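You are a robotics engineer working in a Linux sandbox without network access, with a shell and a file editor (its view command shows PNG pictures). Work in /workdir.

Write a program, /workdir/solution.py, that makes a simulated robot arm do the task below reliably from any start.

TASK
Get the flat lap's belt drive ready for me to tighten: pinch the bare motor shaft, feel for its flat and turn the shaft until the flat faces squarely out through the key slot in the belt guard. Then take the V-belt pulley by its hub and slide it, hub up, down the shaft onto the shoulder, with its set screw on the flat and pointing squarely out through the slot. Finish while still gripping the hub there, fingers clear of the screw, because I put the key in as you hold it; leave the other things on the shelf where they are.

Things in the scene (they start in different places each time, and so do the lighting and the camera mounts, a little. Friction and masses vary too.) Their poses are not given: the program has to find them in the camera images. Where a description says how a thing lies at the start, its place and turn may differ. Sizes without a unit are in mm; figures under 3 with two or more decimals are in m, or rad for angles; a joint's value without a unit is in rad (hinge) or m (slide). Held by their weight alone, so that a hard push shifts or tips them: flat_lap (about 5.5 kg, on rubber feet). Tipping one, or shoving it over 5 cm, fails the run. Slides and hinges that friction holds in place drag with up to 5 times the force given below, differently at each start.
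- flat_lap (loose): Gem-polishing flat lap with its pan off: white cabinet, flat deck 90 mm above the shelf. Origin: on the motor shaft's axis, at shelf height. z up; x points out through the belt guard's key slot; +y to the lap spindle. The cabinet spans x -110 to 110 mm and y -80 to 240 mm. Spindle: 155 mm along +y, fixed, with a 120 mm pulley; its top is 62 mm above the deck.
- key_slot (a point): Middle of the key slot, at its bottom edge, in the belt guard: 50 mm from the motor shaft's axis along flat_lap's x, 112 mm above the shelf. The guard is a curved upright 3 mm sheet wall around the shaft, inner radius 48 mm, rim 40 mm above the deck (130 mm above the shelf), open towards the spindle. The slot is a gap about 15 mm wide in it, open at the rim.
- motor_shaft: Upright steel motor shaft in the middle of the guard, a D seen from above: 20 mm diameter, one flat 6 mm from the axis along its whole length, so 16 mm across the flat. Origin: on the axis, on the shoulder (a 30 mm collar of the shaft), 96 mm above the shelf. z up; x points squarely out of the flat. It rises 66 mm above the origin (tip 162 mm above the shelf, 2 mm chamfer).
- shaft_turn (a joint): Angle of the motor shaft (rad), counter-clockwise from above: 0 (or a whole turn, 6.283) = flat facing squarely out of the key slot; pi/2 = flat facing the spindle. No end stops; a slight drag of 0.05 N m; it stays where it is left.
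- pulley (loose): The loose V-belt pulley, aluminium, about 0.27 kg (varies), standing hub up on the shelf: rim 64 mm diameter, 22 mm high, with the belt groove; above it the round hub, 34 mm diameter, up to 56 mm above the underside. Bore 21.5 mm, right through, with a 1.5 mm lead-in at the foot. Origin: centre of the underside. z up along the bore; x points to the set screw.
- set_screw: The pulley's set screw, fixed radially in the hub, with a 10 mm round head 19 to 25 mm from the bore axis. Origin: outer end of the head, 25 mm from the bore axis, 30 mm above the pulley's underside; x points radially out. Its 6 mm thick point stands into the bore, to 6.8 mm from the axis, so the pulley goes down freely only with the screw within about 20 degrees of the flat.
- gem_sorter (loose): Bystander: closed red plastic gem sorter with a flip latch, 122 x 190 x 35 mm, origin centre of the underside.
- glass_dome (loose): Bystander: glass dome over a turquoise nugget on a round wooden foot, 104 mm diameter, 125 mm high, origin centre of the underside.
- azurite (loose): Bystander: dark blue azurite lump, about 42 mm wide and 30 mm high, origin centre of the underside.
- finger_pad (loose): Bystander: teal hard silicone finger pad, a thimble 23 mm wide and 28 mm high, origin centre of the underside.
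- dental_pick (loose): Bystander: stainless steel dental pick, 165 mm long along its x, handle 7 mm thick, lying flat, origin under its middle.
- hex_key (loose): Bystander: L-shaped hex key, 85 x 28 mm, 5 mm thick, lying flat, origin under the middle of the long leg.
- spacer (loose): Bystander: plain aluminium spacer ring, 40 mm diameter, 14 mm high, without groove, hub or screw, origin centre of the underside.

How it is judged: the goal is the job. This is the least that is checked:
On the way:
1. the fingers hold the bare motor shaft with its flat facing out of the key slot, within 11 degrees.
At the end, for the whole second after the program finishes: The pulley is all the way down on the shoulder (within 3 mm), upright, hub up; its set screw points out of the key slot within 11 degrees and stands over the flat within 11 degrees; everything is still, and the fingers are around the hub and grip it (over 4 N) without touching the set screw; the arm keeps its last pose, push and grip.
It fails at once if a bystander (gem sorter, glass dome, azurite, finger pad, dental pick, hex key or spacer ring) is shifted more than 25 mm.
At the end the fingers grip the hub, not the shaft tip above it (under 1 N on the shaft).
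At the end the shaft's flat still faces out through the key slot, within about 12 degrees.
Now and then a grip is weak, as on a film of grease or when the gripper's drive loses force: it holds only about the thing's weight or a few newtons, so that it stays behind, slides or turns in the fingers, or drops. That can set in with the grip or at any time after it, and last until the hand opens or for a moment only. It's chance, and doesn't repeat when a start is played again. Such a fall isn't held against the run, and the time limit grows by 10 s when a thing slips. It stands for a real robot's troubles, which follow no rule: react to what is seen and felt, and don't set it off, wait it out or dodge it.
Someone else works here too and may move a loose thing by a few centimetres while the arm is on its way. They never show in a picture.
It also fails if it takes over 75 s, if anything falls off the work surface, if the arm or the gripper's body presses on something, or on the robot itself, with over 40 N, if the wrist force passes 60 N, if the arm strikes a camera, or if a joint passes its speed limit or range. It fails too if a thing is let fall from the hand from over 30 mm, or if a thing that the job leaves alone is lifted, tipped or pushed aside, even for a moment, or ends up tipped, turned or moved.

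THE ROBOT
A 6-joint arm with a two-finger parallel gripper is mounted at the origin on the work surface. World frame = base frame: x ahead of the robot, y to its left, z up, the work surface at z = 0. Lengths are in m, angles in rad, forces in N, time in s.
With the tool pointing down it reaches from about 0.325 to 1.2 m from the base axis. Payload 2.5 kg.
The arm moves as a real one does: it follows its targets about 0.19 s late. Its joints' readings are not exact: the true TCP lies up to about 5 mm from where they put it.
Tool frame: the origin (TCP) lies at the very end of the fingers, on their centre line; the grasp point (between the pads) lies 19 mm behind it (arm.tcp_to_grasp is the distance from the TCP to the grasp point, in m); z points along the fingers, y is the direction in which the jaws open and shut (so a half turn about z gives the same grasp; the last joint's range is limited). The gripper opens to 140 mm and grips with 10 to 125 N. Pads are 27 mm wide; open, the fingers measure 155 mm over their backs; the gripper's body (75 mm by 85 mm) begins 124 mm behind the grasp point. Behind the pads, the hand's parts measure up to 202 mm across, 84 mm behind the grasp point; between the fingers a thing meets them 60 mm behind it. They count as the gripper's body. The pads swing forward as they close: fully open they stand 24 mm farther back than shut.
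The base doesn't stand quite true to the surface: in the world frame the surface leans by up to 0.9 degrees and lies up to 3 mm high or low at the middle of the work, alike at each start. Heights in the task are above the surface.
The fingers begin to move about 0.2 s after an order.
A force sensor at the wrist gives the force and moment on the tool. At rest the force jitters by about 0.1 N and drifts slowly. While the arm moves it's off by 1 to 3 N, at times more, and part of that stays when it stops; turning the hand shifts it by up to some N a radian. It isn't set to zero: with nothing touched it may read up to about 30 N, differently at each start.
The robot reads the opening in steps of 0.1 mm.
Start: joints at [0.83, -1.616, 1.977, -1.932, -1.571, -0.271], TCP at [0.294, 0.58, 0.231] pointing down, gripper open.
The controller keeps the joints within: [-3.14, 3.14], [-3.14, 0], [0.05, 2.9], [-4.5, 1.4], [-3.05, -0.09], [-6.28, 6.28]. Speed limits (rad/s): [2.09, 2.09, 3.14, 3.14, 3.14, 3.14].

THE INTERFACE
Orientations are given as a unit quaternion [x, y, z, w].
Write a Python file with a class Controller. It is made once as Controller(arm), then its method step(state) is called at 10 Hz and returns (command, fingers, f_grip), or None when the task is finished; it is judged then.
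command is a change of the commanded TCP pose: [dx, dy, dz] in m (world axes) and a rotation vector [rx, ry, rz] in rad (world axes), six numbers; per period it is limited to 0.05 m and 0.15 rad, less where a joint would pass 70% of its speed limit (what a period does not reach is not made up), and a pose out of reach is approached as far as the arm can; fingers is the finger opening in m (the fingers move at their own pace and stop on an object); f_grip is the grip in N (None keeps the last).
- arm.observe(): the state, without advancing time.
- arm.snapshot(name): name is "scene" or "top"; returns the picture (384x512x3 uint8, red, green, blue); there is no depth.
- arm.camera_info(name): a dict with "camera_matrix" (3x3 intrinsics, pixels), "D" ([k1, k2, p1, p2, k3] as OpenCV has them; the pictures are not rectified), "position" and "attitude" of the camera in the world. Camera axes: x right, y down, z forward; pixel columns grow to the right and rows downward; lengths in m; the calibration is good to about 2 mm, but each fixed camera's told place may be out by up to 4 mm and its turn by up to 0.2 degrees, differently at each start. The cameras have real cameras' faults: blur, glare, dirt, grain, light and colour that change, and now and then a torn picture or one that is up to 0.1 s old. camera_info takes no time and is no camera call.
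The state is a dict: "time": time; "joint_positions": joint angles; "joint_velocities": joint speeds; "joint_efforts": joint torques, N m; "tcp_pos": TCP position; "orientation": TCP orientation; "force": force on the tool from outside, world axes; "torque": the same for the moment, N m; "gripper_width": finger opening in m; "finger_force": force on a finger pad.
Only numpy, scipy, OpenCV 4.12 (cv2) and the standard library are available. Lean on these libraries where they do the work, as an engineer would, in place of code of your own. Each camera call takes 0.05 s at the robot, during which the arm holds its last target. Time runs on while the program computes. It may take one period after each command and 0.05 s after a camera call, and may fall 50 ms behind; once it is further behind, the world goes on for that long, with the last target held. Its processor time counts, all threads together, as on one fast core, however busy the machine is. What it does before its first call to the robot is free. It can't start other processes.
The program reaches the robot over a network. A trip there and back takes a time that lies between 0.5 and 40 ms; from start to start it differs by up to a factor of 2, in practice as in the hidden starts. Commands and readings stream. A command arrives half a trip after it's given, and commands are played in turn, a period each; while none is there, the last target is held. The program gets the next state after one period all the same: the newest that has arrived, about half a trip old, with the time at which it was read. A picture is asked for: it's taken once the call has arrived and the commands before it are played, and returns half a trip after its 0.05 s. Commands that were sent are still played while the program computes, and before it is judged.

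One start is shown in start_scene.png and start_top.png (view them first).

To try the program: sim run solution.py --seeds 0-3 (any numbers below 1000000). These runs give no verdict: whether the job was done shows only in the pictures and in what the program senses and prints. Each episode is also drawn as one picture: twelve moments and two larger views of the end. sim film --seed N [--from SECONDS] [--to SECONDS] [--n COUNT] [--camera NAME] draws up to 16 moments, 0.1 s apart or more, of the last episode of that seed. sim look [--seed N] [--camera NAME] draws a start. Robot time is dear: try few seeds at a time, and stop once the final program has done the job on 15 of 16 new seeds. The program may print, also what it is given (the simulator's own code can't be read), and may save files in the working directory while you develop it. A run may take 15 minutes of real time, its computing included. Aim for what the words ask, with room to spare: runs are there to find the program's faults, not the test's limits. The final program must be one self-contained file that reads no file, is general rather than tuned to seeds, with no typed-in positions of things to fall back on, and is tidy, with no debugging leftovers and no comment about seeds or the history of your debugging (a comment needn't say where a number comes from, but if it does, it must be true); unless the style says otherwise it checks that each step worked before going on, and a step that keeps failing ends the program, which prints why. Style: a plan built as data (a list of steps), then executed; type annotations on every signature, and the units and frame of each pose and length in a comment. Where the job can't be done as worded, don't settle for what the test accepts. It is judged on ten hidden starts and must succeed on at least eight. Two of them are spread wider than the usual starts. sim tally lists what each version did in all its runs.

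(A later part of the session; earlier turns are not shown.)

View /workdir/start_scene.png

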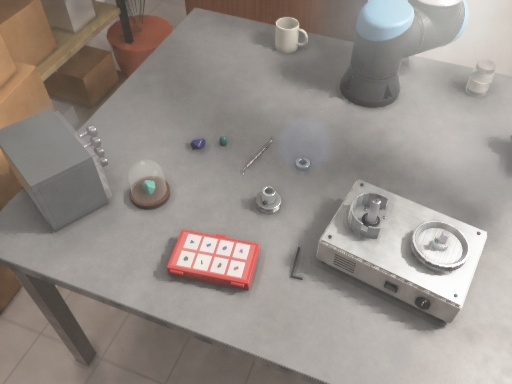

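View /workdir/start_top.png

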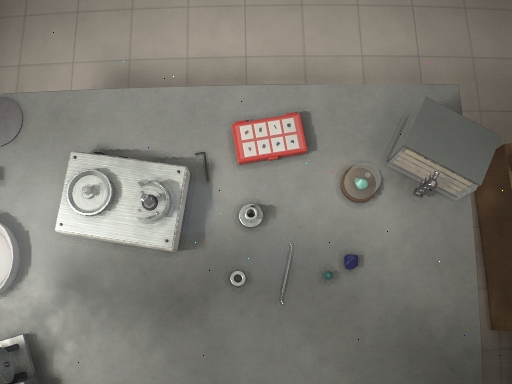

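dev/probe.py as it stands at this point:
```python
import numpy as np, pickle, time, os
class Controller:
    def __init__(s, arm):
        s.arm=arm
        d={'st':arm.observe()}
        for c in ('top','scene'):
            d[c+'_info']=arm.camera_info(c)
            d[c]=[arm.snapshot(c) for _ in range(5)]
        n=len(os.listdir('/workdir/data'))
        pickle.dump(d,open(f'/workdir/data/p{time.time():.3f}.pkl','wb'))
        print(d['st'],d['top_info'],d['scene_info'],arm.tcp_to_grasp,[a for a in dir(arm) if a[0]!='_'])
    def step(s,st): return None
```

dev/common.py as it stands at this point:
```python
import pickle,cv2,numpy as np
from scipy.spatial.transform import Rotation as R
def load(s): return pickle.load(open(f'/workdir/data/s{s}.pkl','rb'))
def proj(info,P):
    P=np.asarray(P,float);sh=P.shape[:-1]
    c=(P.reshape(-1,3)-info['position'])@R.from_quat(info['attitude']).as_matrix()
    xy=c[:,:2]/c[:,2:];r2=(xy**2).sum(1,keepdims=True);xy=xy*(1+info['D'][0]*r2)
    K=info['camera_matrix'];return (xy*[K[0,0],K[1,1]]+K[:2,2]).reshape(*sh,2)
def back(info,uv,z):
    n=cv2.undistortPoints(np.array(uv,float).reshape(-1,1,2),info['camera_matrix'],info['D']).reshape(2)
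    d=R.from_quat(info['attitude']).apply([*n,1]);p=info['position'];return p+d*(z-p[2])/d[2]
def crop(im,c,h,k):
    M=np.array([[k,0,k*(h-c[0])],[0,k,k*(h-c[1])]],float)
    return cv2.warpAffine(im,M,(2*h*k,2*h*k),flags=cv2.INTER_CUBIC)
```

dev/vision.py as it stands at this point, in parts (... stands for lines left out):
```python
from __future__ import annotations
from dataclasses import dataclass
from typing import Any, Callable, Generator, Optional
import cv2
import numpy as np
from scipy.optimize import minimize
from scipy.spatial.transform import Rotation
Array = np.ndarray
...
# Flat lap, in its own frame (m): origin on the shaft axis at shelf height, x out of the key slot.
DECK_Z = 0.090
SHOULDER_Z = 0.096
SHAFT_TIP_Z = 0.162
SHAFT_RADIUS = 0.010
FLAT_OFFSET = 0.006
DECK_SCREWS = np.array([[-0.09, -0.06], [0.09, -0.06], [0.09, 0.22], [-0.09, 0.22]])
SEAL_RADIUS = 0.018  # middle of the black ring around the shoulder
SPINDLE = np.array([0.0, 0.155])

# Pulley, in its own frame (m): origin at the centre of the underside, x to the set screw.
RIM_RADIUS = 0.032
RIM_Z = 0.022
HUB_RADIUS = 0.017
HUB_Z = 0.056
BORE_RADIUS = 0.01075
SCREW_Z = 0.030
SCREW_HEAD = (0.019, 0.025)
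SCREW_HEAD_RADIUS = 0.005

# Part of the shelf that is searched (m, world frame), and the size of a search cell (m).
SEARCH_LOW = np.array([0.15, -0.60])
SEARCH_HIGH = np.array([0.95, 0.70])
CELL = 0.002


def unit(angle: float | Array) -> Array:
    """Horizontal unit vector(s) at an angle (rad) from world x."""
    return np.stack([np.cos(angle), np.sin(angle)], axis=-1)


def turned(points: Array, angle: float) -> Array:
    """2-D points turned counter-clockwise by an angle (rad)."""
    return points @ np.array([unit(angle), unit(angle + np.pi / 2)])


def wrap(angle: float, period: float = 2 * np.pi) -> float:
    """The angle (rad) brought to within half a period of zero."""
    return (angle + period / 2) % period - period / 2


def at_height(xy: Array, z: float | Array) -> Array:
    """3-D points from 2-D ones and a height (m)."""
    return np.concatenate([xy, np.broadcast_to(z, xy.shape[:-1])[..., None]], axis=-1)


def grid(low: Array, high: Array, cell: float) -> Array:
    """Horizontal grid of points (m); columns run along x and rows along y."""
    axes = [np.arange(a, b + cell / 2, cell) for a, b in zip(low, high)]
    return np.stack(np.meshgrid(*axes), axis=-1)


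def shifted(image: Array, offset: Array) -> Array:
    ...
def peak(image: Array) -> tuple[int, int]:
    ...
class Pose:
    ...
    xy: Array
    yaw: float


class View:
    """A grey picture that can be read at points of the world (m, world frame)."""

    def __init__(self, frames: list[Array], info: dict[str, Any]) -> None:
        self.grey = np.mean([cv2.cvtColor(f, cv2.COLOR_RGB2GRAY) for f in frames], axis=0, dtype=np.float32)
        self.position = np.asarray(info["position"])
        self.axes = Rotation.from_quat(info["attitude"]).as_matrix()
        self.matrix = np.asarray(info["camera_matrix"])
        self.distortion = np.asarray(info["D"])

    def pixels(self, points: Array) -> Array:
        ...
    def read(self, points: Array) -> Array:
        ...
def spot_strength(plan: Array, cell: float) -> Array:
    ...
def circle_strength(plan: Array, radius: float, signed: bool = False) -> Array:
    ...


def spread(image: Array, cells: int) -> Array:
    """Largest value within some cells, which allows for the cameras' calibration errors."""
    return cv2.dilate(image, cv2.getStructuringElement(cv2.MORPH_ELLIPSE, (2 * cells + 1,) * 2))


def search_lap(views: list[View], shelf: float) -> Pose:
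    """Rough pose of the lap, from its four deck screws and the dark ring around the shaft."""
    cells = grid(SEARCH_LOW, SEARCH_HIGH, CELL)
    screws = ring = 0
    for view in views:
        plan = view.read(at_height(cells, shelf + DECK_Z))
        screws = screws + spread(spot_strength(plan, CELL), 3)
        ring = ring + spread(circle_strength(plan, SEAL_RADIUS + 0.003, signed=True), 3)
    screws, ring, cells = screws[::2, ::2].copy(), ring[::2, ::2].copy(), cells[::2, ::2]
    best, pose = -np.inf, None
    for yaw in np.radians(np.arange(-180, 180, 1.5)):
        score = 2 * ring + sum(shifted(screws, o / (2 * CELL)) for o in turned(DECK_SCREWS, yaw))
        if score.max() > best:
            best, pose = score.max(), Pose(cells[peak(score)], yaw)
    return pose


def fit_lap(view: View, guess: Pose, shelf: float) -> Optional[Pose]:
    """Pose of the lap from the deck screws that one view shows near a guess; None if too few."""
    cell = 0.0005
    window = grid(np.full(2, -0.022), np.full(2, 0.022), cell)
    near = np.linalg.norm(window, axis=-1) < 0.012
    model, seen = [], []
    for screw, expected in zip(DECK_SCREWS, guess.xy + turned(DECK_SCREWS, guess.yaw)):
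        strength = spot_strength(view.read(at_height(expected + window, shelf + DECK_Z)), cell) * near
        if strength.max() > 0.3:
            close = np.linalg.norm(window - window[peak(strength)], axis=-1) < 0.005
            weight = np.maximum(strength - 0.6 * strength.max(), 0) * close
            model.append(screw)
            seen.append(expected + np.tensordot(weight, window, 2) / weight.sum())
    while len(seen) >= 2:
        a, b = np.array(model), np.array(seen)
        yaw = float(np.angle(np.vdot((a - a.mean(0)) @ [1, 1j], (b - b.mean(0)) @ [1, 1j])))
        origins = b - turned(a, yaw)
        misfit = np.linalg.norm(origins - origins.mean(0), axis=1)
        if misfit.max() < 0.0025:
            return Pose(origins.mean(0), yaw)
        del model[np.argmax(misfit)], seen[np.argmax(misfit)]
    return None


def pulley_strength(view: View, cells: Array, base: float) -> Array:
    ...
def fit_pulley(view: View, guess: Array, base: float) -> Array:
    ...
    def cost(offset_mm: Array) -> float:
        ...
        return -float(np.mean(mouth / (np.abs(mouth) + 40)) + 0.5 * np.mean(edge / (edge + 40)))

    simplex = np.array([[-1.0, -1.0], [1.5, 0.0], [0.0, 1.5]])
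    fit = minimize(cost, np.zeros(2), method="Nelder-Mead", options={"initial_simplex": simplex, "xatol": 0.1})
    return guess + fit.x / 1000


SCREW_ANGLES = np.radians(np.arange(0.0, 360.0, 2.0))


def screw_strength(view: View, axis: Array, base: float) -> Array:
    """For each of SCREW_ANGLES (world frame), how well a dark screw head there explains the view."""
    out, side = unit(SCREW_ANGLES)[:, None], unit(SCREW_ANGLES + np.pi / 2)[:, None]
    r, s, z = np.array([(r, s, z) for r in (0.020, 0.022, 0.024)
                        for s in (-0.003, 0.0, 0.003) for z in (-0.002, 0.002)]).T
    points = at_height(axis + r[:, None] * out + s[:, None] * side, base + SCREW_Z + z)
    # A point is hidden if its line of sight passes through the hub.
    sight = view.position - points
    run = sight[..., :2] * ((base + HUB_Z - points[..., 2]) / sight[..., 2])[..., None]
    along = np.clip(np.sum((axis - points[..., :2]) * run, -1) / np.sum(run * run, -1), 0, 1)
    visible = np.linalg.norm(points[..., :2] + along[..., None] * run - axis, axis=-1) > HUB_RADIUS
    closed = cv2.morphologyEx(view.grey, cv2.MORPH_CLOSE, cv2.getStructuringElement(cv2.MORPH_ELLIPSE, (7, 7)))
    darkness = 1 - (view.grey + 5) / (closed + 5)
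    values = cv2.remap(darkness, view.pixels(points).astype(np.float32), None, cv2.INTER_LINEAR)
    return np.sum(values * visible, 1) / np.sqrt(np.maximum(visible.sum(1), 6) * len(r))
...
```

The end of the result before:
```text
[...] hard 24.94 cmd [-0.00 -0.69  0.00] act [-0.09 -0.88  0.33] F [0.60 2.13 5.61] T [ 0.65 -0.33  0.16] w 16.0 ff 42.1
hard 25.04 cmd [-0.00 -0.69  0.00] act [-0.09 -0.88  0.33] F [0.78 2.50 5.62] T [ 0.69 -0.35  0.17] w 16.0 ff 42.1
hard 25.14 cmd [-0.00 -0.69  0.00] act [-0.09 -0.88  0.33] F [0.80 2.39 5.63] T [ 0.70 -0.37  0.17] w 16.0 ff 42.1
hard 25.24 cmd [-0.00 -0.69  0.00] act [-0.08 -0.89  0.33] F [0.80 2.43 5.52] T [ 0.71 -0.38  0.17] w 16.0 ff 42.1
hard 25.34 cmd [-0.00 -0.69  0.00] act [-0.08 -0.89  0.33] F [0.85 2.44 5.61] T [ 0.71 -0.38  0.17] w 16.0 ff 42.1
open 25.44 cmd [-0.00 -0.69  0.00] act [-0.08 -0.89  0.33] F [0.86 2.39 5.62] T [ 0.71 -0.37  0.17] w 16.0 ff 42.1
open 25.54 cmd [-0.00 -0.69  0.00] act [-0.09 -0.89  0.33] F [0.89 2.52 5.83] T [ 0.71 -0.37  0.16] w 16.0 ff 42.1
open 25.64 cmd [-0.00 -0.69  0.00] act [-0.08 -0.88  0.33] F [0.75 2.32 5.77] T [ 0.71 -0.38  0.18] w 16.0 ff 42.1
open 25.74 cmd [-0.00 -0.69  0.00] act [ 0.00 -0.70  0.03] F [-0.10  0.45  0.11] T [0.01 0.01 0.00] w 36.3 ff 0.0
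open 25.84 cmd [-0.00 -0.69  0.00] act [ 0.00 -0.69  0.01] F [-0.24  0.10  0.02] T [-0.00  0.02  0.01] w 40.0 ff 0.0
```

```bash
cd /workdir; for s in $(seq 16 47); do sim run dev/probe.py --seeds $s >/dev/null; mv data/p1*.pkl data/s$s.pkl; done
python3 - <<'E'
s=open('dev/vision.py').read()
a=s.index("    closed = cv2.morph");b=s.index("#--END")
s=s[:a]+'''    # The head is darker both than what lies just around it and than the metal at other angles.
    pixels = view.pixels(points).astype(np.float32)
    closed = cv2.morphologyEx(view.grey, cv2.MORPH_CLOSE, cv2.getStructuringElement(cv2.MORPH_ELLIPSE, (7, 7)))
    grey, around = (cv2.remap(image, pixels, None, cv2.INTER_LINEAR) for image in (view.grey, closed))
    darkness = np.maximum(1 - (grey + 5) / (np.minimum(around, np.median(grey[visible])) + 5), 0)
    return np.sum(darkness * visible, 1) / np.sqrt(np.maximum(visible.sum(1), 6) * len(r))
'''+s[b:]
open('dev/vision.py','w').write(s)
E
python3 dev/t.py 32; python3 dev/t.py 0|cut -d'|' -f2; python3 dev/t.py 16
cat > dev/plane.py <<'E'
from common import *
from vision import *
rows=[]
def tri(V,pts):
    A=np.zeros((3,3));b=np.zeros(3)
    for v,p in zip(V,pts):
        d=p-v.position;d/=np.linalg.norm(d);M=np.eye(3)-np.outer(d,d);A+=M;b+=M@p
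    return np.linalg.solve(A,b)
for s in range(48):
    d=load(s);V=[View(d[n],d[n+'_info']) for n in('scene','top')];g=search_lap(V,0)
    window = grid(np.full(2, -0.022), np.full(2, 0.022), .0005);near=np.linalg.norm(window,axis=-1)<.012
    for e in g.xy+turned(DECK_SCREWS,g.yaw):
        P=[]
        for v in V:
            st=spot_strength(v.read(at_height(e+window,.09)),.0005)*near
            if st.max()>.5:
                w=np.maximum(st-.6*st.max(),0)*(np.linalg.norm(window-window[peak(st)],axis=-1)<.005);P.append(np.append(e+np.tensordot(w,window,2)/w.sum(),.09))
        if len(P)==2: rows.append((s,0,*(tri(V,P)-[0,0,.09])))
    cells=grid(SEARCH_LOW,SEARCH_HIGH,CELL);S=[pulley_strength(v,cells,0) for v in V];T=sum(spread(x,3) for x in S)
    c=cells[peak(T)];dist=np.linalg.norm(cells-c,axis=-1);P=[np.append(fit_pulley(v,cells[peak(x*(dist<.01))],0),.045) for v,x in zip(V,S)]
    rows.append((s,1,*(tri(V,P)-[0,0,.045])))
r=np.array(rows)
for m in (r[:,1]==0,r[:,1]>=0):
    q=r[m];A=np.c_[q[:,2]-.55,q[:,3],np.eye(48)[q[:,0].astype(int)]];x=np.linalg.lstsq(A,q[:,4],rcond=None)[0]
    print(x[:2],x[2:].mean(),x[2:].std(),(A@x-q[:,4]).std())
E
python3 dev/plane.py
```

View /workdir/pics/z.png

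```text
32 [0.614 0.148] -7.5 [([-1.8, -4.2], -7.0), ([1.8, 3.0], -7.1)] 0.21 | [ 0.535 -0.13 ] [0.5 6.8] [(0.59, 0.38), (0.81, 0.42)] 0.62 [(318, 0.13), (198, 0.58)] 0.12
33 [0.578 0.196] -10.5 [([1.9, -0.1], -9.9), ([3.1, -0.1], -9.9)] 0.14 | [ 0.639 -0.15 ] [-2.3 -2.1] [(0.64, 0.36), (0.85, 0.42)] 0.69 [(24, 0.43), (14, 0.22)] 0.12
34 [0.598 0.128] 4.5 [([2.7, 1.6], 6.2), ([2.2, 0.0], 6.1)] 0.14 | [ 0.537 -0.131] [-4.7 -2.7] [(0.54, 0.39), (0.87, 0.49)] 0.66 [(280, 0.11), (246, 0.53)] 0.12
35 [0.458 0.108] -12.0 [([4.9, -2.5], -11.9), ([3.2, 2.8], -11.8)] 0.14 | [ 0.586 -0.146] [-3.4  3.8] [(0.6, 0.38), (0.87, 0.41)] 0.65 [(346, 0.39), (344, 0.29)] 0.12
36 [0.502 0.184] -4.5 [([1.4, 3.8], -3.9), ([-1.8, -1.1], -3.8)] 0.14 | [ 0.646 -0.174] [-4.6 -6.9] [(0.6, 0.35), (0.84, 0.44)] 0.63 [(314, 0.1), (228, 0.54)] 0.12
37 [0.634 0.212] 7.5 [([3.6, 1.2], 8.0), ([0.2, -1.0], 8.3)] 0.14 | [ 0.478 -0.236] [-6.8 -7.6] [(0.52, 0.38), (0.78, 0.41)] 0.65 [(276, 0.43), (266, 0.52)] 0.12
38 [0.594 0.012] 4.5 [([2.2, -3.7], 5.5), ([6.2, 2.1], 5.4)] 0.14 | [ 0.335 -0.262] [0.6 5.9] [(0.52, 0.36), (0.84, 0.46)] 0.64 [(272, 0.13), (240, 0.54)] 0.12
39 [0.45  0.056] -7.5 [([4.8, 2.6], -7.7), ([-1.8, -2.4], -7.7)] 0.14 | [ 0.484 -0.178] [-9.3 -6.7] [(0.53, 0.34), (0.85, 0.53)] 0.74 [(272, 0.11), (198, 0.52)] 0.12
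40 [0.578 0.184] -16.5 [([3.9, 2.4], -17.5), ([-4.2, -5.9], -17.6)] 0.14 | [ 0.556 -0.236] [-13.8  -9.1] [(0.48, 0.4), (0.82, 0.48)] 0.71 [(4, 0.06), (226, 0.49)] 0.12
41 [0.55  0.144] 12.0 [([3.3, -1.2], 13.2), ([1.4, 1.5], 13.1)] 0.14 | [ 0.573 -0.056] [-5.5  2.1] [(0.62, 0.35), (0.87, 0.41)] 0.63 [(14, 0.47), (16, 0.28)] 0.12
42 [0.61  0.048] 7.5 [([5.0, -1.1], 8.0), ([5.0, -0.8], 7.9)] 0.14 | [ 0.674 -0.188] [-2.9 -0.5] [(0.56, 0.37), (0.75, 0.36)] 0.67 [(292, 0.17), (250, 0.56)] 0.12
43 [0.454 0.06 ] 13.5 [([4.3, 2.9], 13.9), ([1.9, 1.2], 13.6)] 0.14 | [ 0.519 -0.074] [-5.6 -2.4] [(0.65, 0.33), (0.89, 0.45)] 0.63 [(282, 0.31), (284, 0.73)] 0.12
44 [0.53  0.172] 18.0 [([3.3, 2.3], 19.0), ([-0.6, 1.1], 18.9)] 0.14 | [ 0.523 -0.121] [-7.7 -2.8] [(0.47, 0.35), (0.82, 0.4)] 0.68 [(268, 0.09), (174, 0.54)] 0.12
45 [0.626 0.096] 12.0 [([-2.5, 2.7], 12.7), ([5.6, -0.6], 12.5)] 0.14 | [ 0.619 -0.224] [ 4.3 -4.7] [(0.62, 0.35), (0.85, 0.45)] 0.69 [(352, 0.08), (172, 0.59)] 0.12
46 [0.594 0.096] -3.0 [([2.0, 0.9], -1.4), ([2.4, -1.7], -1.4)] 0.14 | [ 0.514 -0.126] [-3.1 -3.6] [(0.62, 0.36), (0.75, 0.35)] 0.71 [(36, 0.38), (40, 0.48)] 0.12
47 [0.65  0.144] -15.0 [([-4.5, -3.0], -15.6), ([0.8, 5.3], -16.0)] 0.14 | [ 0.465 -0.345] [-6.3  4.1] [(0.44, 0.38), (0.77, 0.37)] 0.61 [(354, 0.04), (186, 0.39)] 0.12
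 [ 0.559 -0.086] [7.5 0.3] [(0.66, 0.37), (0.83, 0.43)] 0.75 [(276, 0.33), (272, 0.22)] 0.12
 [ 0.482 -0.068] [-11.6   4.6] [(0.38, 0.43), (0.82, 0.34)] 0.61 [(16, 0.2), (14, 0.43)] 0.12
 [ 0.618 -0.267] [ 0.3 -6.1] [(0.56, 0.37), (0.76, 0.36)] 0.64 [(344, 0.46), (344, 0.21)] 0.12
 [ 0.627 -0.29 ] [-4.6 -4.8] [(0.52, 0.36), (0.77, 0.48)] 0.67 [(140, 0.3), (144, 0.48)] 0.12
 [ 0.493 -0.233] [-4.7 -1.5] [(0.53, 0.4), (0.83, 0.47)] 0.67 [(282, 0.49), (284, 0.47)] 0.12
 [ 0.485 -0.123] [-3.8  2. ] [(0.5, 0.38), (0.79, 0.48)] 0.67 [(326, 0.46), (318, 0.41)] 0.12
 [ 0.499 -0.105] [-7.6 -2.9] [(0.45, 0.39), (0.81, 0.43)] 0.61 [(356, 0.45), (358, 0.61)] 0.12
 [ 0.617 -0.198] [-0.7 -3.9] [(0.58, 0.35), (0.84, 0.46)] 0.7 [(324, 0.12), (248, 0.69)] 0.12
 [ 0.506 -0.2  ] [-9.2 -2.9] [(0.46, 0.36), (0.79, 0.34)] 0.67 [(52, 0.4), (50, 0.7)] 0.12
 [ 0.695 -0.081] [ 3.2 -2.6] [(0.66, 0.42), (0.7, 0.37)] 0.69 [(258, 0.5), (262, 0.52)] 0.12
 [ 0.484 -0.149] [-6.9 -5.7] [(0.47, 0.35), (0.82, 0.46)] 0.73 [(16, 0.27), (10, 0.45)] 0.12
 [ 0.478 -0.331] [-7.1 -0.7] [(0.45, 0.37), (0.76, 0.41)] 0.67 [(272, 0.1), (212, 0.39)] 0.12
 [ 0.498 -0.074] [-7.7  0.2] [(0.56, 0.42), (0.84, 0.49)] 0.64 [(100, 0.25), (100, 0.57)] 0.11
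 [ 0.506 -0.153] [-0.1 -1.3] [(0.53, 0.36), (0.8, 0.43)] 0.63 [(130, 0.38), (128, 0.54)] 0.12
 [ 0.59  -0.207] [-6.8 -2.4] [(0.46, 0.41), (0.74, 0.45)] 0.65 [(46, 0.36), (48, 0.46)] 0.12
 [ 0.38  -0.194] [-8.3 -2.3] [(0.43, 0.37), (0.86, 0.46)] 0.69 [(312, 0.25), (298, 0.53)] 0.12
16 [0.594 0.048] -6.0 [([1.5, 4.8], -6.0), ([-4.3, -3.6], -6.2)] 0.24 | [ 0.498 -0.241] [-11.  -12.4] [(0.24, 0.38), (0.8, 0.43)] 0.69 [(268, 0.18), (250, 0.63)] 0.12
17 [0.626 0.112] -6.0 [([5.8, -2.7], -5.1), ([-2.9, 2.8], -5.3)] 0.14 | [ 0.492 -0.146] [-13.4   3.6] [(0.6, 0.41), (0.85, 0.44)] 0.7 [(38, 0.53), (40, 0.6)] 0.12
18 [0.474 0.052] -16.5 [([1.3, 1.2], -16.6), ([-4.2, -1.5], -16.8)] 0.15 | [ 0.603 -0.122] [-7.4 -3.9] [(0.52, 0.36), (0.78, 0.41)] 0.74 [(268, 0.3), (260, 0.57)] 0.13
19 [0.59 0.16] -16.5 [([-2.7, 1.0], -17.5), ([2.1, 2.9], -17.5)] 0.14 | [ 0.456 -0.153] [1.6 1.8] [(0.55, 0.4), (0.86, 0.46)] 0.72 [(316, 0.13), (202, 0.51)] 0.12
20 [0.57  0.036] 0.0 [([4.3, 0.8], 0.9), ([1.9, 0.1], 0.9)] 0.14 | [ 0.401 -0.262] [-7.1 -4.8] [(0.49, 0.37), (0.83, 0.45)] 0.71 [(54, 0.33), (58, 0.6)] 0.12
21 [0.646 0.096] -16.5 [([-1.7, -3.7], -16.3), ([5.3, 1.0], -16.6)] 0.14 | [ 0.649 -0.184] [3.4 3.7] [(0.59, 0.36), (0.78, 0.4)] 0.74 [(6, 0.31), (8, 0.27)] 0.12
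22 [0.614 0.224] 4.5 [([-0.4, 4.7], 6.2), ([3.9, 0.8], 6.0)] 0.14 | [ 0.532 -0.1  ] [-0.7 -6.5] [(0.54, 0.35), (0.77, 0.46)] 0.7 [(26, 0.42), (32, 0.17)] 0.12
23 [0.63  0.124] -15.0 [([-2.5, 1.2], -15.5), ([0.9, -4.4], -15.7)] 0.14 | [ 0.577 -0.151] [-1.3 -7. ] [(0.59, 0.38), (0.86, 0.46)] 0.66 [(112, 0.47), (108, 0.59)] 0.12
24 [0.622 0.212] 0.0 [([4.9, -4.5], 0.3), ([0.6, 1.6], 0.3)] 0.14 | [ 0.624 -0.144] [-7.5  4.7] [(0.66, 0.4), (0.79, 0.43)] 0.67 [(282, 0.58), (278, 0.67)] 0.12
25 [0.522 0.008] -6.0 [([4.9, -0.0], -5.4), ([0.0, 0.9], -5.2)] 0.14 | [ 0.592 -0.18 ] [-7.1  0.6] [(0.49, 0.37), (0.78, 0.34)] 0.66 [(274, 0.13), (210, 0.65)] 0.12
26 [0.59  0.056] 9.0 [([4.5, 3.0], 8.7), ([-2.2, -1.5], 8.4)] 0.14 | [ 0.506 -0.223] [-11.9  -5.9] [(0.47, 0.36), (0.8, 0.43)] 0.71 [(98, 0.27), (96, 0.48)] 0.12
27 [0.49 0.04] -7.5 [([0.9, 0.3], -6.9), ([-1.3, -4.8], -7.0)] 0.14 | [ 0.662 -0.147] [-3.2 -6.7] [(0.68, 0.45), (0.81, 0.44)] 0.73 [(36, 0.36), (38, 0.26)] 0.11
28 [0.598 0.184] -19.5 [([4.7, -2.0], -18.7), ([1.2, -1.5], -18.6)] 0.14 | [ 0.61  -0.054] [-5.6 -2. ] [(0.69, 0.39), (0.82, 0.37)] 0.63 [(124, 0.37), (128, 0.49)] 0.12
29 [0.546 0.08 ] -10.5 [([3.6, 0.5], -10.5), ([-3.2, 2.1], -10.4)] 0.14 | [ 0.556 -0.135] [-9.6 -0.1] [(0.49, 0.31), (0.83, 0.42)] 0.62 [(342, 0.08), (344, 0.39)] 0.12
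30 [0.614 0.108] 4.5 [([2.6, 0.7], 3.8), ([-2.2, -1.1], 3.8)] 0.15 | [ 0.539 -0.295] [-7.  -2.5] [(0.48, 0.39), (0.83, 0.43)] 0.67 [(148, 0.31), (152, 0.52)] 0.13
31 [0.65 0.04] -1.5 [([-1.8, -2.8], -0.9), ([7.5, -0.5], -1.2)] 0.14 | [ 0.593 -0.353] [5.1 2.3] [(0.54, 0.35), (0.8, 0.4)] 0.64 [(282, 0.11), (212, 0.53)] 0.13
[0.00542001 0.00322781] -0.0014137463320124646 0.004822693672603841 0.0005317897930534175
[0.00625339 0.00774909] -0.0025443182488976155 0.004814927961546959 0.0010282777706585888
```

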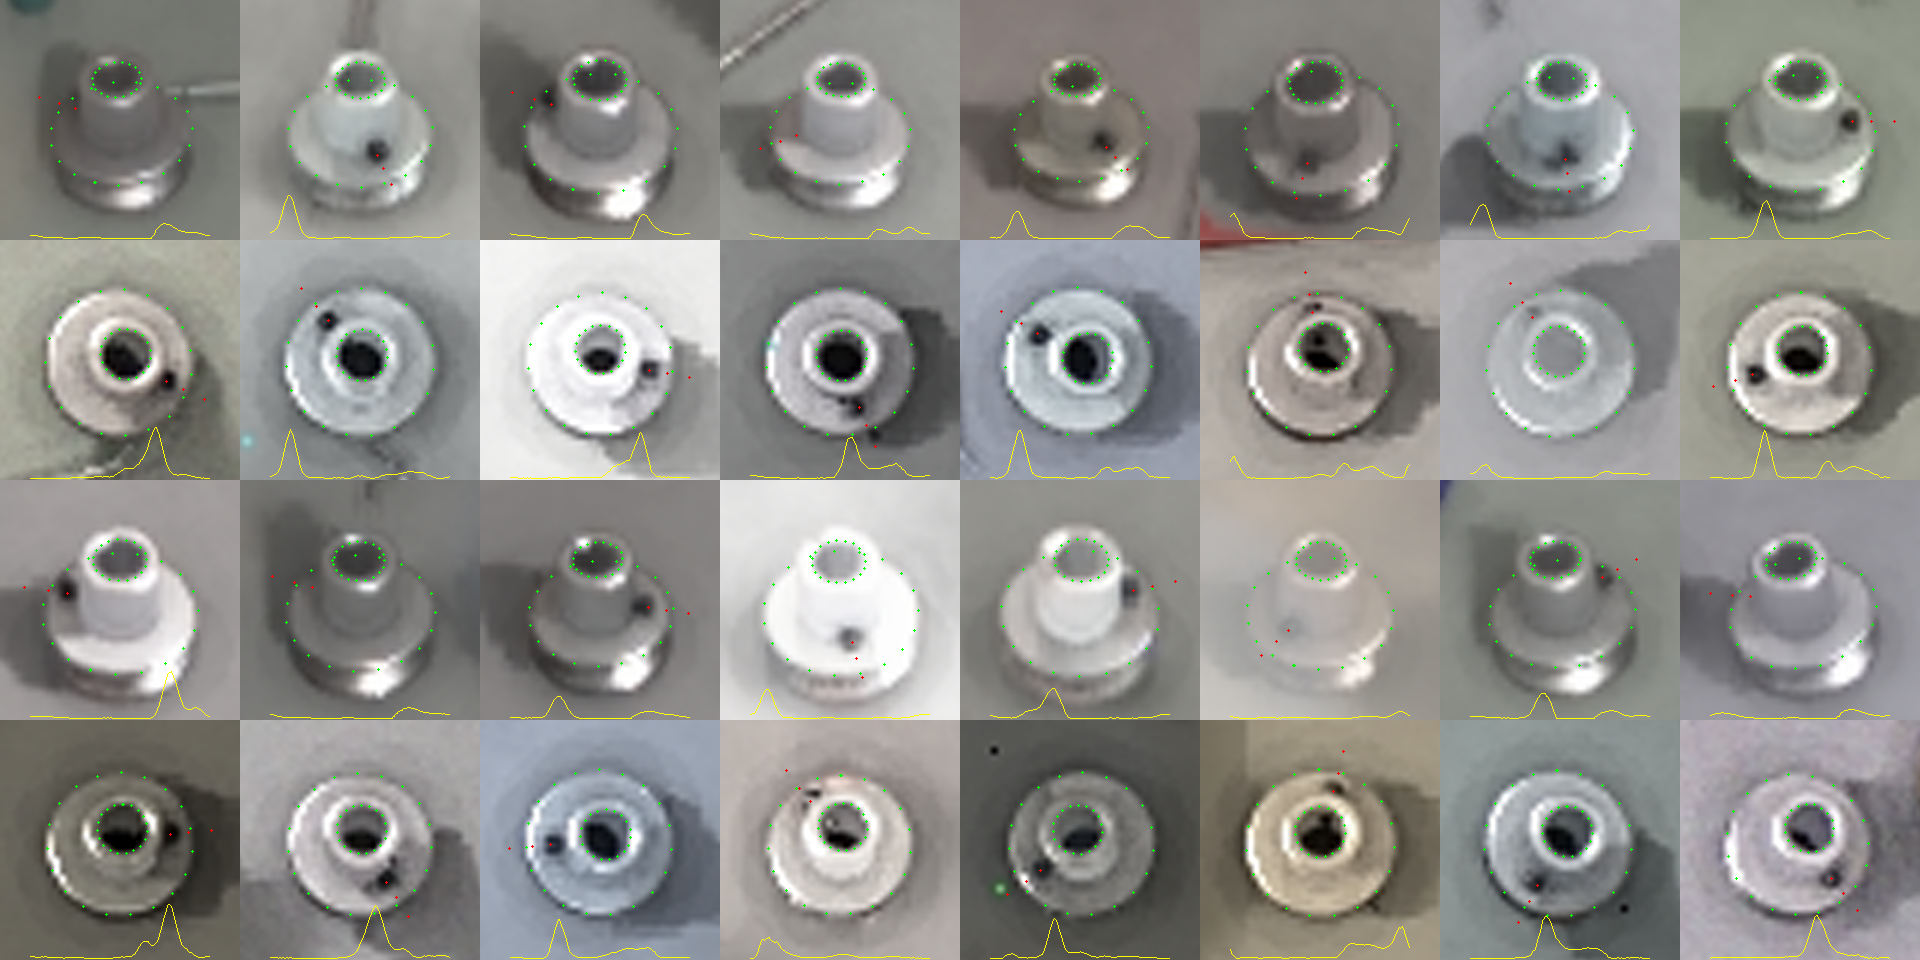

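```bash
cd /workdir; cat > dev/head.py <<'E'
"""Turn the flat lap's motor shaft so its flat faces the key slot, then seat the pulley on it.

The job is the list PLAN at the end of the file; Controller runs it step by step. Lengths are in m,
angles in rad and forces in N. Positions are in the world frame unless a comment names another.
The tool always points down: its yaw is the direction of its x axis, counter-clockwise from world x,
and the jaws open at right angles to that.
"""
from __future__ import annotations

from collections import Counter
from dataclasses import dataclass
from typing import Any, Callable, Iterator, Optional

import cv2
import numpy as np
from scipy.optimize import minimize
from scipy.spatial.transform import Rotation

Array = np.ndarray
Command = tuple[Array, float, float]  # change of TCP pose (m, rad; world axes), opening (m), grip (N)
Motion = Iterator[Command]

E
python3 - <<'E'
s=open('dev/vision.py').read()
s=s[s.index('#--BEGIN\n')+9:s.index('#--END')]
s=s.replace('''SEAL_RADIUS = 0.018  # middle of the black ring around the shoulder
SPINDLE = np.array([0.0, 0.155])
''','''SEAL_RADIUS = 0.021  # outer edge of the black ring around the shoulder
''').replace('SEAL_RADIUS + 0.003','SEAL_RADIUS').replace('''SCREW_HEAD = (0.019, 0.025)
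SCREW_HEAD_RADIUS = 0.005
''','')
s=s.replace(', shelf: float)',')').replace('shelf + DECK_Z','DECK_Z')
s=s.replace('''info: dict[str, Any]) -> None:
''','''info: dict[str, Any], correction: Array) -> None:
''').replace('np.asarray(info["position"])','info["position"] + np.append(correction, 0.0)')
s=s.replace('''SCREW_ANGLES = np.radians(np.arange(0.0, 360.0, 2.0))


''','').replace('SCREW_ANGLES','ANGLES')
s=s.replace('''CELL = 0.002
''','''CELL = 0.002
ANGLES = np.radians(np.arange(360.0))  # directions tried for the screw and the flat (rad, world frame)

# Heights of the TCP (m, world frame).
TRAVEL_Z = 0.190  # the empty hand clears the shaft and the bystanders
LOOK_Z = 0.230
PINCH_Z = 0.135
HOVER_Z = 0.135  # the scene camera sees the pulley under the hand
GRASP_Z = 0.031  # also the TCP's height above the underside of the held pulley
CARRY_Z = SHAFT_TIP_Z + GRASP_Z + 0.030  # the pulley clears the shaft even if it has slid down the pads

# Arm and gripper.
PERIOD = 0.1  # s
SPEED = 0.38  # m/s
TURN_SPEED = 1.4  # rad/s
YAW_LIMIT = np.radians(290)  # keeps the last joint inside its range
SENSOR_LEVER = 0.35  # m from the pads to the point that the wrist moment is taken about
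JAW_STIFFNESS = 17500.0  # N/m, sideways, of the closed fingers
PAD_GIVE = 6e-5  # m by which the opening reads less per N of grip
FEEL_GRIP = 10.0
TURN_GRIP = 35.0
HUB_GRIP = 25.0
''')
open('dev/mid.py','w').write(s)
E
cat > dev/tail.py <<'E'


def near_peak(strength: Array, cells: Array, centre: Array, radius: float) -> tuple[Array, float]:
    """The strongest cell (m) within a radius (m) of a centre, and its strength."""
    index = peak(strength * (np.linalg.norm(cells - centre, axis=-1) <= radius))
    return cells[index], float(strength[index])


def pulley_near(view: View, xy: Array, base: float, radius: float) -> tuple[Array, float]:
    """The most pulley-like place (m) within a radius (m) of xy, for an underside at a height (m)."""
    cells = grid(xy - radius - 0.044, xy + radius + 0.044, CELL)
    return near_peak(pulley_strength(view, cells, base), cells, xy, radius)


@dataclass
class Pinch:
    """One closing of the jaws on the shaft."""

    direction: float  # rad, world frame: the line along which the jaws close
    middle: float  # m along that direction from the world origin, midway between the pads
    width: float  # m between the pads, with their give taken out


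def shaft_extent(angle: Array) -> Array:
    """How far (m) the D-shaped shaft reaches from its axis at an angle (rad) from the flat's normal."""
    corner = np.arccos(FLAT_OFFSET / SHAFT_RADIUS)
    return SHAFT_RADIUS * np.cos(np.maximum(corner - np.abs(wrap(angle)), 0))


def fit_shaft(pinches: list[Pinch]) -> Pose:
    """The shaft's axis and the direction of its flat that explain three or more pinches best."""
    direction, middle, width = np.array([(p.direction, p.middle, p.width) for p in pinches]).T
    ahead = shaft_extent(direction[:, None] - ANGLES)
    behind = shaft_extent(direction[:, None] + np.pi - ANGLES)
    width_error = width[:, None] - (ahead + behind)
    width_error -= width_error.sum(0) / (len(pinches) + 1)
    along = middle[:, None] - (ahead - behind) / 2
    axes = np.linalg.lstsq(unit(direction), along, rcond=None)[0]
    middle_error = along - unit(direction) @ axes
    best = np.argmin(np.sum((width_error / 0.00012) ** 2 + (middle_error / 0.0003) ** 2, axis=0))
    return Pose(axes[:, best], float(ANGLES[best]))


class StepFailed(Exception):
    """A step's check did not pass; `resume` overrides the step that the plan goes back to."""

    def __init__(self, reason: str, resume: Optional[str] = None) -> None:
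        super().__init__(reason)
        self.resume = resume


class Hand:
    """Motions of the downward-pointing hand; each is a generator of one command a period."""

    def __init__(self, state: dict[str, Any]) -> None:
        self.state = state
        self.target = np.array(state["tcp_pos"])  # m, commanded TCP position
        self.yaw = float(Rotation.from_quat(state["orientation"]).as_euler("xyz")[2])  # rad, commanded
        self.opening = float(state["gripper_width"])  # m, commanded
        self.grip = FEEL_GRIP
        self.rest = state  # the readings with nothing touched

    @property
    def position(self) -> Array:
        """Measured TCP position (m)."""
        return np.asarray(self.state["tcp_pos"])

    @property
    def width(self) -> float:
        """Size (m) of the thing between the pads."""
        return self.state["gripper_width"] + PAD_GIVE * self.state["finger_force"]

    @property
    def firm(self) -> bool:
        """Whether the pads press about as hard as they were told to."""
        return self.state["finger_force"] > 0.6 * self.grip

    @property
    def lift(self) -> float:
        """Upward force (N) on the tool since the last tare."""
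        return float(self.state["force"][2] - self.rest["force"][2])

    @property
    def side_force(self) -> Array:
        """Horizontal force (N) at the pads since the last tare, from the moment, which is steadier."""
        moment = self.state["torque"] - self.rest["torque"]
        return np.array([-moment[1], moment[0]]) / SENSOR_LEVER

    def tare(self) -> None:
        self.rest = self.state

    def nearest_yaw(self, yaw: float, then_turn: float = 0.0) -> float:
        """The closest yaw (rad) that gives the same grasp and leaves the wrist room for a turn (rad)."""
        options = wrap(yaw, np.pi) + np.pi * np.arange(-2, 3)
        options = options[np.maximum(np.abs(options), np.abs(options + then_turn)) < YAW_LIMIT]
        return float(options[np.argmin(np.abs(options - self.yaw))])

    def send(self, shift: Array, turn: float = 0.0) -> Motion:
        """One period that shifts (m) and turns (rad) the commanded pose."""
        self.target = self.target + shift
        self.yaw += turn
        yield np.array([*shift, 0.0, 0.0, turn]), self.opening, self.grip

    def wait(self, periods: int) -> Motion:
        for _ in range(periods):
            yield from self.send(np.zeros(3))

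    def move(self, xy: Array, z: float, yaw: Optional[float] = None, speed: float = SPEED,
             check: Optional[Callable[[], None]] = None) -> Motion:
        """Straight move to a position (m) and yaw (rad), calling `check` every period."""
        shift = np.append(xy, z) - self.target
        turn = 0.0 if yaw is None else yaw - self.yaw
        for share in smooth_shares(max(np.linalg.norm(shift) / speed, abs(turn) / TURN_SPEED)):
            yield from self.send(shift * share, turn * share)
            if check:
                check()

    def move_to_height(self, z: float, speed: float = SPEED, check: Optional[Callable[[], None]] = None) -> Motion:
        yield from self.move(self.target[:2], z, speed=speed, check=check)

    def settle(self) -> Motion:
        """Wait until the arm has caught up with its target."""
        for _ in range(8):
            yield from self.wait(1)
            if np.max(np.abs(self.state["joint_velocities"])) < 0.012:
                return

    def open(self, opening: float) -> Motion:
        """Open the jaws (m) and wait until they are nearly there."""
        self.opening = opening
        for _ in range(12):
            if self.state["gripper_width"] > opening - 0.008:
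                return
            yield from self.wait(1)

    def close(self, grip: float) -> Motion:
        """Close the jaws and wait until they stop."""
        self.opening, self.grip = 0.0, grip
        yield from self.wait(3)
        for _ in range(12):
            before = self.state["gripper_width"]
            yield from self.wait(1)
            if abs(self.state["gripper_width"] - before) < 0.0003:
                return

    def lower_past(self, top: float, z: float) -> Motion:
        """Lower the open jaws to z (m), slowly where they could land on a thing's top (m)."""
        def untouched() -> None:
            if self.lift > 6:
                raise StepFailed("the fingers landed on something")

        yield from self.move_to_height(top + 0.005)
        yield from self.wait(3)
        self.tare()
        try:
            while self.position[2] > top - 0.007:
                yield from self.send(np.array([0.0, 0.0, -0.001]))
                untouched()
            yield from self.move_to_height(z, speed=0.04, check=untouched)
        except StepFailed:
            yield from self.send(np.array([0.0, 0.0, self.position[2] + 0.01 - self.target[2]]))
            raise
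        yield from self.settle()

    def press_down(self, floor: float, check: Callable[[], None]) -> Motion:
        """Go down, giving way sideways, until the held thing stops or the TCP is at a floor (m).

        The arm acts as a spring, so how far the target leads the TCP sets both speed and push.
        """
        heights = []
        while self.position[2] > floor:
            check()
            heights.append(self.position[2])
            if len(heights) > 10 and heights[-9] - heights[-1] < 0.0003:
                return
            lead = np.interp(self.lift, [2.5, 8.0], [0.0019, 0.0006])
            give = 5e-5 * (self.side_force - np.clip(self.side_force, -0.5, 0.5))
            yield from self.send(np.append(np.clip(give, -0.0006, 0.0006), self.position[2] - lead - self.target[2]))


def smooth_shares(seconds: float) -> Array:
    """Shares of a move, one a period, for a move that would take some seconds at full speed."""
    ramp = np.sin(np.pi / 2 * np.arange(1, 4) / 4) ** 2
    cruise = int(np.ceil(seconds / PERIOD - 2 * ramp.sum()))
    if cruise < 0:
        speeds = np.sin(np.linspace(0, np.pi, int(np.ceil(2 * seconds / PERIOD)) + 3)[1:-1])
    else:
        speeds = np.concatenate([ramp, np.ones(cruise), ramp[::-1]])
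    return speeds / speeds.sum()


class Job:
    """The steps of the job, and what has been learnt about the things on the shelf."""

    def __init__(self, arm: Any) -> None:
        self.arm = arm
        self.hand = Hand(arm.observe())
        # Horizontal correction (m) of each camera's told position.
        self.corrections = {"scene": np.zeros(2), "top": np.zeros(2)}
        self.lap: Optional[Pose] = None
        self.flat = 0.0  # rad, world frame: where the shaft's flat faces
        self.pulley: Optional[Pose] = None  # where it stands before it is picked up
        self.pulley_base = 0.0  # m, height of what it stands on
        self.pulley_sighting = 0.0  # how strongly the scene camera showed it there
        self.screw_in_hand = 0.0  # rad from the tool's x axis to the set screw
        self.pulley_in_hand = np.zeros(2)  # m, tool frame x and y: the bore's offset from the TCP
        self.hang = GRASP_Z  # m from the TCP down to the pulley's underside

    # Looking

    def view(self, name: str, frames: int = 3) -> View:
        return View([self.arm.snapshot(name) for _ in range(frames)], self.arm.camera_info(name),
                    self.corrections[name])

    def find_lap(self) -> Motion:
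        """Locate the lap, and bring the two cameras into agreement about it."""
        yield from self.hand.wait(1)
        views = {name: self.view(name) for name in self.corrections}
        guess = search_lap(list(views.values()))
        fits = {name: fit for name, view in views.items() if (fit := fit_lap(view, guess))}
        if not fits:
            raise StepFailed("the lap's deck screws are not to be seen")
        self.lap = Pose(np.mean([fit.xy for fit in fits.values()], axis=0),
                        guess.yaw + np.mean([wrap(fit.yaw - guess.yaw) for fit in fits.values()]))
        for name, fit in fits.items():
            self.corrections[name] += self.lap.xy - fit.xy

    def lap_has_moved(self, scene: View) -> bool:
        """Look whether someone has moved the lap, and if so take up its new pose."""
        fit = fit_lap(scene, self.lap)
        if fit is None:
            fit = fit_lap(scene, search_lap([scene, self.view("top")]))
        if fit is None or np.linalg.norm(fit.xy - self.lap.xy) > 0.1:
            return False  # hidden by the arm: the guarded moves that follow must tell
        if np.linalg.norm(fit.xy - self.lap.xy) < 0.004 and abs(wrap(fit.yaw - self.lap.yaw)) < 0.04:
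            return False
        print("the lap has been moved")
        self.lap = fit
        return True

    def find_pulley(self) -> Motion:
        """Locate the standing pulley and its set screw, from a place where the arm hides neither."""
        hand = self.hand
        if self.pulley is not None:
            yield from hand.move_to_height(max(hand.target[2], LOOK_Z))
            bearing = np.arctan2(self.pulley.xy[1], self.pulley.xy[0])
            yield from hand.move(0.58 * unit(min(bearing + 0.8, 0.9)), LOOK_Z)
            yield from hand.settle()
        views = [self.view("scene", 4), self.view("top", 4)]
        cells = grid(SEARCH_LOW, SEARCH_HIGH, CELL)
        local = turned(cells - self.lap.xy, -self.lap.yaw)
        on_deck = np.all(np.abs(local - DECK_SCREWS.mean(0)) < DECK_SCREWS.std(0) + 0.02, axis=-1)
        for base, allowed in ((0.0, ~on_deck), (DECK_Z, on_deck)):
            strengths = [pulley_strength(view, cells, base) * allowed for view in views]
            total = sum(spread(strength, 2) for strength in strengths)
            if total.max() > 0.85:
                break
        else:
            raise StepFailed("no upright pulley is to be seen")
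        sightings = [near_peak(strength, cells, cells[peak(total)], 0.01) for strength in strengths]
        axes = [fit_pulley(view, xy, base) for view, (xy, _) in zip(views, sightings)]
        screw = sum(screw_strength(view, axis, base) ** 2 for view, axis in zip(views, axes))
        if screw.max() < 0.12 ** 2:
            raise StepFailed("the set screw is not to be seen")
        xy = np.average(axes, axis=0, weights=[strength ** 2 for _, strength in sightings])
        unmoved = self.pulley is not None and np.linalg.norm(xy - self.pulley.xy) < 0.004
        self.pulley, self.pulley_base = Pose(xy, float(ANGLES[np.argmax(screw)])), base
        # A pulley found again in its old place was only hidden from the look under the hand.
        self.pulley_sighting = 0.0 if unmoved else sightings[0][1]

    # The shaft

    def reach_shaft(self) -> Motion:
        """Lower the open jaws around the shaft."""
        hand = self.hand
        hand.opening = 0.055
        if hand.target[2] < TRAVEL_Z:
            yield from hand.move_to_height(TRAVEL_Z)
        for _ in range(3):
            yield from hand.move(self.lap.xy, TRAVEL_Z, hand.nearest_yaw(self.lap.yaw + np.pi / 3))
            yield from hand.wait(1)
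            if not self.lap_has_moved(self.view("scene", 2)):
                break
        yield from hand.lower_past(SHAFT_TIP_Z, PINCH_Z)

    def pinch(self, xy: Array, yaw: float, pinches: list[Pinch]) -> Motion:
        """Close lightly on the shaft at a position (m) and yaw (rad), centre on it, and note the pinch."""
        hand = self.hand
        for _ in range(3):
            yield from hand.open(0.034 if len(pinches) >= 2 else 0.044)
            yield from hand.move(xy, PINCH_Z, yaw)
            yield from hand.settle()
            hand.tare()
            yield from hand.close(FEEL_GRIP)
            jaw = unit(hand.yaw + np.pi / 2)
            for _ in range(25):
                if hand.width < 2 * FLAT_OFFSET:
                    raise StepFailed("the shaft is not between the fingers", resume="reach the shaft")
                force = float(hand.side_force @ jaw)
                gap = max(hand.width - 2 * SHAFT_RADIUS - 0.0005, 0.0)
                middle = hand.position[:2] @ jaw + force / JAW_STIFFNESS + np.sign(force) * gap / 2
                yield from hand.send(np.append(jaw * (middle - hand.target[:2] @ jaw), 0.0))
                if abs(force) < 3 and gap == 0:
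                    break
            if hand.firm and gap == 0:
                pinches.append(Pinch(hand.yaw + np.pi / 2, middle, hand.width))
                return
        raise StepFailed("the pinch on the shaft stays weak or lopsided")

    def feel_flat(self) -> Motion:
        """Pinch from three sides, then across the flat that those point to; end holding it squarely."""
        hand = self.hand
        pinches: list[Pinch] = []
        for yaw in hand.yaw - np.copysign(np.pi / 3, hand.yaw) * np.arange(3):
            yield from self.pinch(hand.target[:2], yaw, pinches)
        shaft = fit_shaft(pinches)
        for _ in range(3):
            yaw = hand.nearest_yaw(shaft.yaw + np.pi / 2, wrap(self.lap.yaw - shaft.yaw))
            yield from self.pinch(shaft.xy, yaw, pinches)
            shaft = fit_shaft(pinches)
            if self.across_flat():
                break
        else:
            raise StepFailed("the jaws found no flat")
        self.flat = pinches[-1].direction + np.pi * round((shaft.yaw - pinches[-1].direction) / np.pi)
        # The felt axis ties the cameras to the arm's own readings.
        error = shaft.xy - self.lap.xy
        for xy in (self.lap.xy, self.pulley.xy, *self.corrections.values()):
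            xy += error

    def across_flat(self) -> bool:
        """Whether the jaws are as narrow as only a square hold on the flat lets them be."""
        return abs(self.hand.width - (SHAFT_RADIUS + FLAT_OFFSET)) < 0.0006

    def turn_shaft(self) -> Motion:
        """Turn the held shaft until its flat faces the key slot; the jaws' middle circles the axis."""
        hand = self.hand
        turn = wrap(self.lap.yaw - self.flat)
        if abs(hand.yaw + turn) > YAW_LIMIT + 0.5:
            turn -= np.copysign(2 * np.pi, turn)
        hand.grip = TURN_GRIP
        yield from hand.wait(2)
        for share in smooth_shares(abs(turn) / (0.8 * TURN_SPEED)):
            orbit = (unit(self.flat) - unit(self.flat + turn * share)) * (SHAFT_RADIUS - FLAT_OFFSET) / 2
            self.flat += turn * share
            yield from hand.send(np.append(orbit + 2e-5 * hand.side_force, 0.0), turn * share)
        yield from hand.settle()
        yield from hand.wait(3)
        if not self.across_flat():
            raise StepFailed("the shaft slipped in the fingers")
        middle = hand.position[:2] + hand.side_force / JAW_STIFFNESS
        if (middle - self.lap.xy) @ unit(self.flat) > 0:
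            raise StepFailed("the flat faces away from the slot")

    def leave_shaft(self) -> Motion:
        yield from self.hand.open(0.040)
        if self.hand.state["finger_force"] > 1:
            raise StepFailed("the fingers did not let go of the shaft")
        yield from self.hand.move_to_height(TRAVEL_Z)

    # The pulley

    def grasp_pulley(self) -> Motion:
        """Take the hub with the screw between the open sides of the jaws."""
        hand, pulley, base = self.hand, self.pulley, self.pulley_base
        hand.opening = 0.060
        yaw = hand.nearest_yaw(pulley.yaw, wrap(self.lap.yaw - pulley.yaw))
        yield from hand.move(pulley.xy, max(TRAVEL_Z, base + HOVER_Z), yaw)
        yield from hand.move_to_height(base + HOVER_Z)
        yield from hand.wait(1)
        if pulley_near(self.view("scene", 2), pulley.xy, base, 0.005)[1] < 0.6 * self.pulley_sighting:
            raise StepFailed("the pulley is no longer where it was")
        yield from hand.lower_past(base + HUB_Z, base + GRASP_Z)
        self.screw_in_hand = wrap(pulley.yaw - yaw)
        self.pulley_in_hand, self.hang = np.zeros(2), GRASP_Z
        for _ in range(3):
            yield from hand.open(0.050)
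            hand.tare()
            yield from hand.close(HUB_GRIP)
            if not self.on_hub():
                yield from hand.open(0.060)
                raise StepFailed("the jaws did not close on the hub")
            if hand.firm:
                return
        raise StepFailed("the grip on the hub stays weak")

    def on_hub(self) -> bool:
        return abs(self.hand.width - 2 * HUB_RADIUS) < 0.002

    def check_held(self) -> None:
        if self.hand.width < 2 * HUB_RADIUS - 0.004:
            self.pulley.xy = self.hand.position[:2].copy()
            self.hand.opening = 0.060
            raise StepFailed("the pulley slipped out of the fingers", resume="find the pulley")

    def lift_pulley(self) -> Motion:
        """Raise the pulley a little and feel its weight."""
        hand = self.hand
        yield from hand.move_to_height(self.pulley_base + GRASP_Z + 0.008, speed=0.04)
        yield from hand.wait(4)
        if hand.lift > -1.2 or not hand.firm:
            yield from hand.move_to_height(self.pulley_base + GRASP_Z + 0.001, speed=0.02)
            yield from hand.settle()
            yield from hand.open(0.060)
            raise StepFailed("the pulley does not come along")

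    def carry_pulley(self) -> Motion:
        """Bring the pulley over the shaft, screw towards the slot, and look how it sits in the hand."""
        hand = self.hand
        if hand.target[2] < CARRY_Z:
            yield from hand.move_to_height(CARRY_Z, check=self.check_held)
        for _ in range(4):
            yaw = hand.yaw + wrap(self.lap.yaw - self.screw_in_hand - hand.yaw)
            yield from hand.move(self.lap.xy, CARRY_Z, yaw, check=self.check_held)
            yield from hand.settle()
            scene = self.view("scene", 4)
            self.check_held()
            if not self.lap_has_moved(scene) and abs(self.inspect_hold(scene)) < np.radians(10):
                return
        raise StepFailed("the pulley keeps turning in the fingers")

    def inspect_hold(self, scene: View) -> float:
        """Update how the pulley hangs in the hand; return by how much (rad) its screw was misjudged."""
        hand = self.hand
        hangs = GRASP_Z + np.arange(-0.008, 0.026, 0.002)
        sightings = [pulley_near(scene, hand.position[:2], hand.position[2] - hang, 0.003) for hang in hangs]
        best = int(np.argmax([strength for _, strength in sightings]))
        xy, strength = sightings[best]
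        if strength < 0.25:
            return 0.0
        self.hang = float(hangs[best])
        base = hand.position[2] - self.hang
        screw = screw_strength(scene, fit_pulley(scene, xy, base), base)
        error = wrap(ANGLES[np.argmax(screw)] - hand.yaw - self.screw_in_hand)
        print("DBG hold", self.hang, strength, (xy - hand.position[:2]) * 1e3, screw.max(), np.degrees(error))
        if screw.max() < 0.18:
            return 0.0
        self.screw_in_hand += error if abs(error) > np.radians(10) else error / 2
        return error

    def slide_on(self) -> Motion:
        """Slide the pulley down the shaft, trying beside the first place if it sits on the tip."""
        hand = self.hand
        yaw = hand.yaw + wrap(self.lap.yaw - self.screw_in_hand - hand.yaw)
        entry = SHAFT_TIP_Z + self.hang
        # The jaws centre the hub one way only, so the search runs along the pads.
        for along in (0.0, 0.004, -0.004, 0.008, -0.008):
            yield from hand.move(self.lap.xy + along * unit(yaw), entry + 0.008, yaw, speed=0.08)
            yield from hand.settle()
            hand.tare()
            yield from hand.press_down(SHOULDER_Z + RIM_Z - 0.008, self.check_held)
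            print("DBG stop", hand.position[2], hand.position[2] - self.hang - SHOULDER_Z, turned(hand.position[:2] - self.lap.xy, -yaw) * 1e3, hand.lift)
            if hand.position[2] < entry - 0.020:
                break
            yield from hand.move_to_height(entry + 0.008, speed=0.08)
        else:
            raise StepFailed("the bore does not find the shaft")
        if hand.position[2] > SHOULDER_Z + self.hang + 0.015:
            raise StepFailed("the pulley stops short of the shoulder")

    def hold_hub(self) -> Motion:
        """Ease the push and make sure of a firm, still hold on the seated pulley's hub."""
        hand = self.hand
        yield from hand.send(np.array([0.0, 0.0, hand.position[2] - 0.0002 - hand.target[2]]))
        yield from hand.wait(5)
        self.inspect_hold(self.view("scene", 4))
        if not (self.on_hub() and hand.firm):
            yield from hand.open(0.046)
            yield from hand.close(HUB_GRIP)
            raise StepFailed("the hold on the hub was not firm")


@dataclass(frozen=True)
class Step:
    """One step of the plan: if its check fails, the plan goes back to the step named `resume`."""

    name: str
    run: Callable[[Job], Motion]
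    resume: str
    tries: int = 3


PLAN = [
    Step("find the lap", Job.find_lap, resume="find the lap"),
    Step("find the pulley", Job.find_pulley, resume="find the pulley"),
    Step("reach the shaft", Job.reach_shaft, resume="reach the shaft"),
    Step("feel for the flat", Job.feel_flat, resume="feel for the flat"),
    Step("turn the shaft", Job.turn_shaft, resume="feel for the flat"),
    Step("leave the shaft", Job.leave_shaft, resume="leave the shaft"),
    Step("grasp the pulley", Job.grasp_pulley, resume="find the pulley again", tries=4),
    Step("lift the pulley", Job.lift_pulley, resume="find the pulley again"),
    Step("carry the pulley", Job.carry_pulley, resume="carry the pulley"),
    Step("slide the pulley on", Job.slide_on, resume="carry the pulley"),
    Step("hold the hub", Job.hold_hub, resume="hold the hub"),
]
E
echo
```

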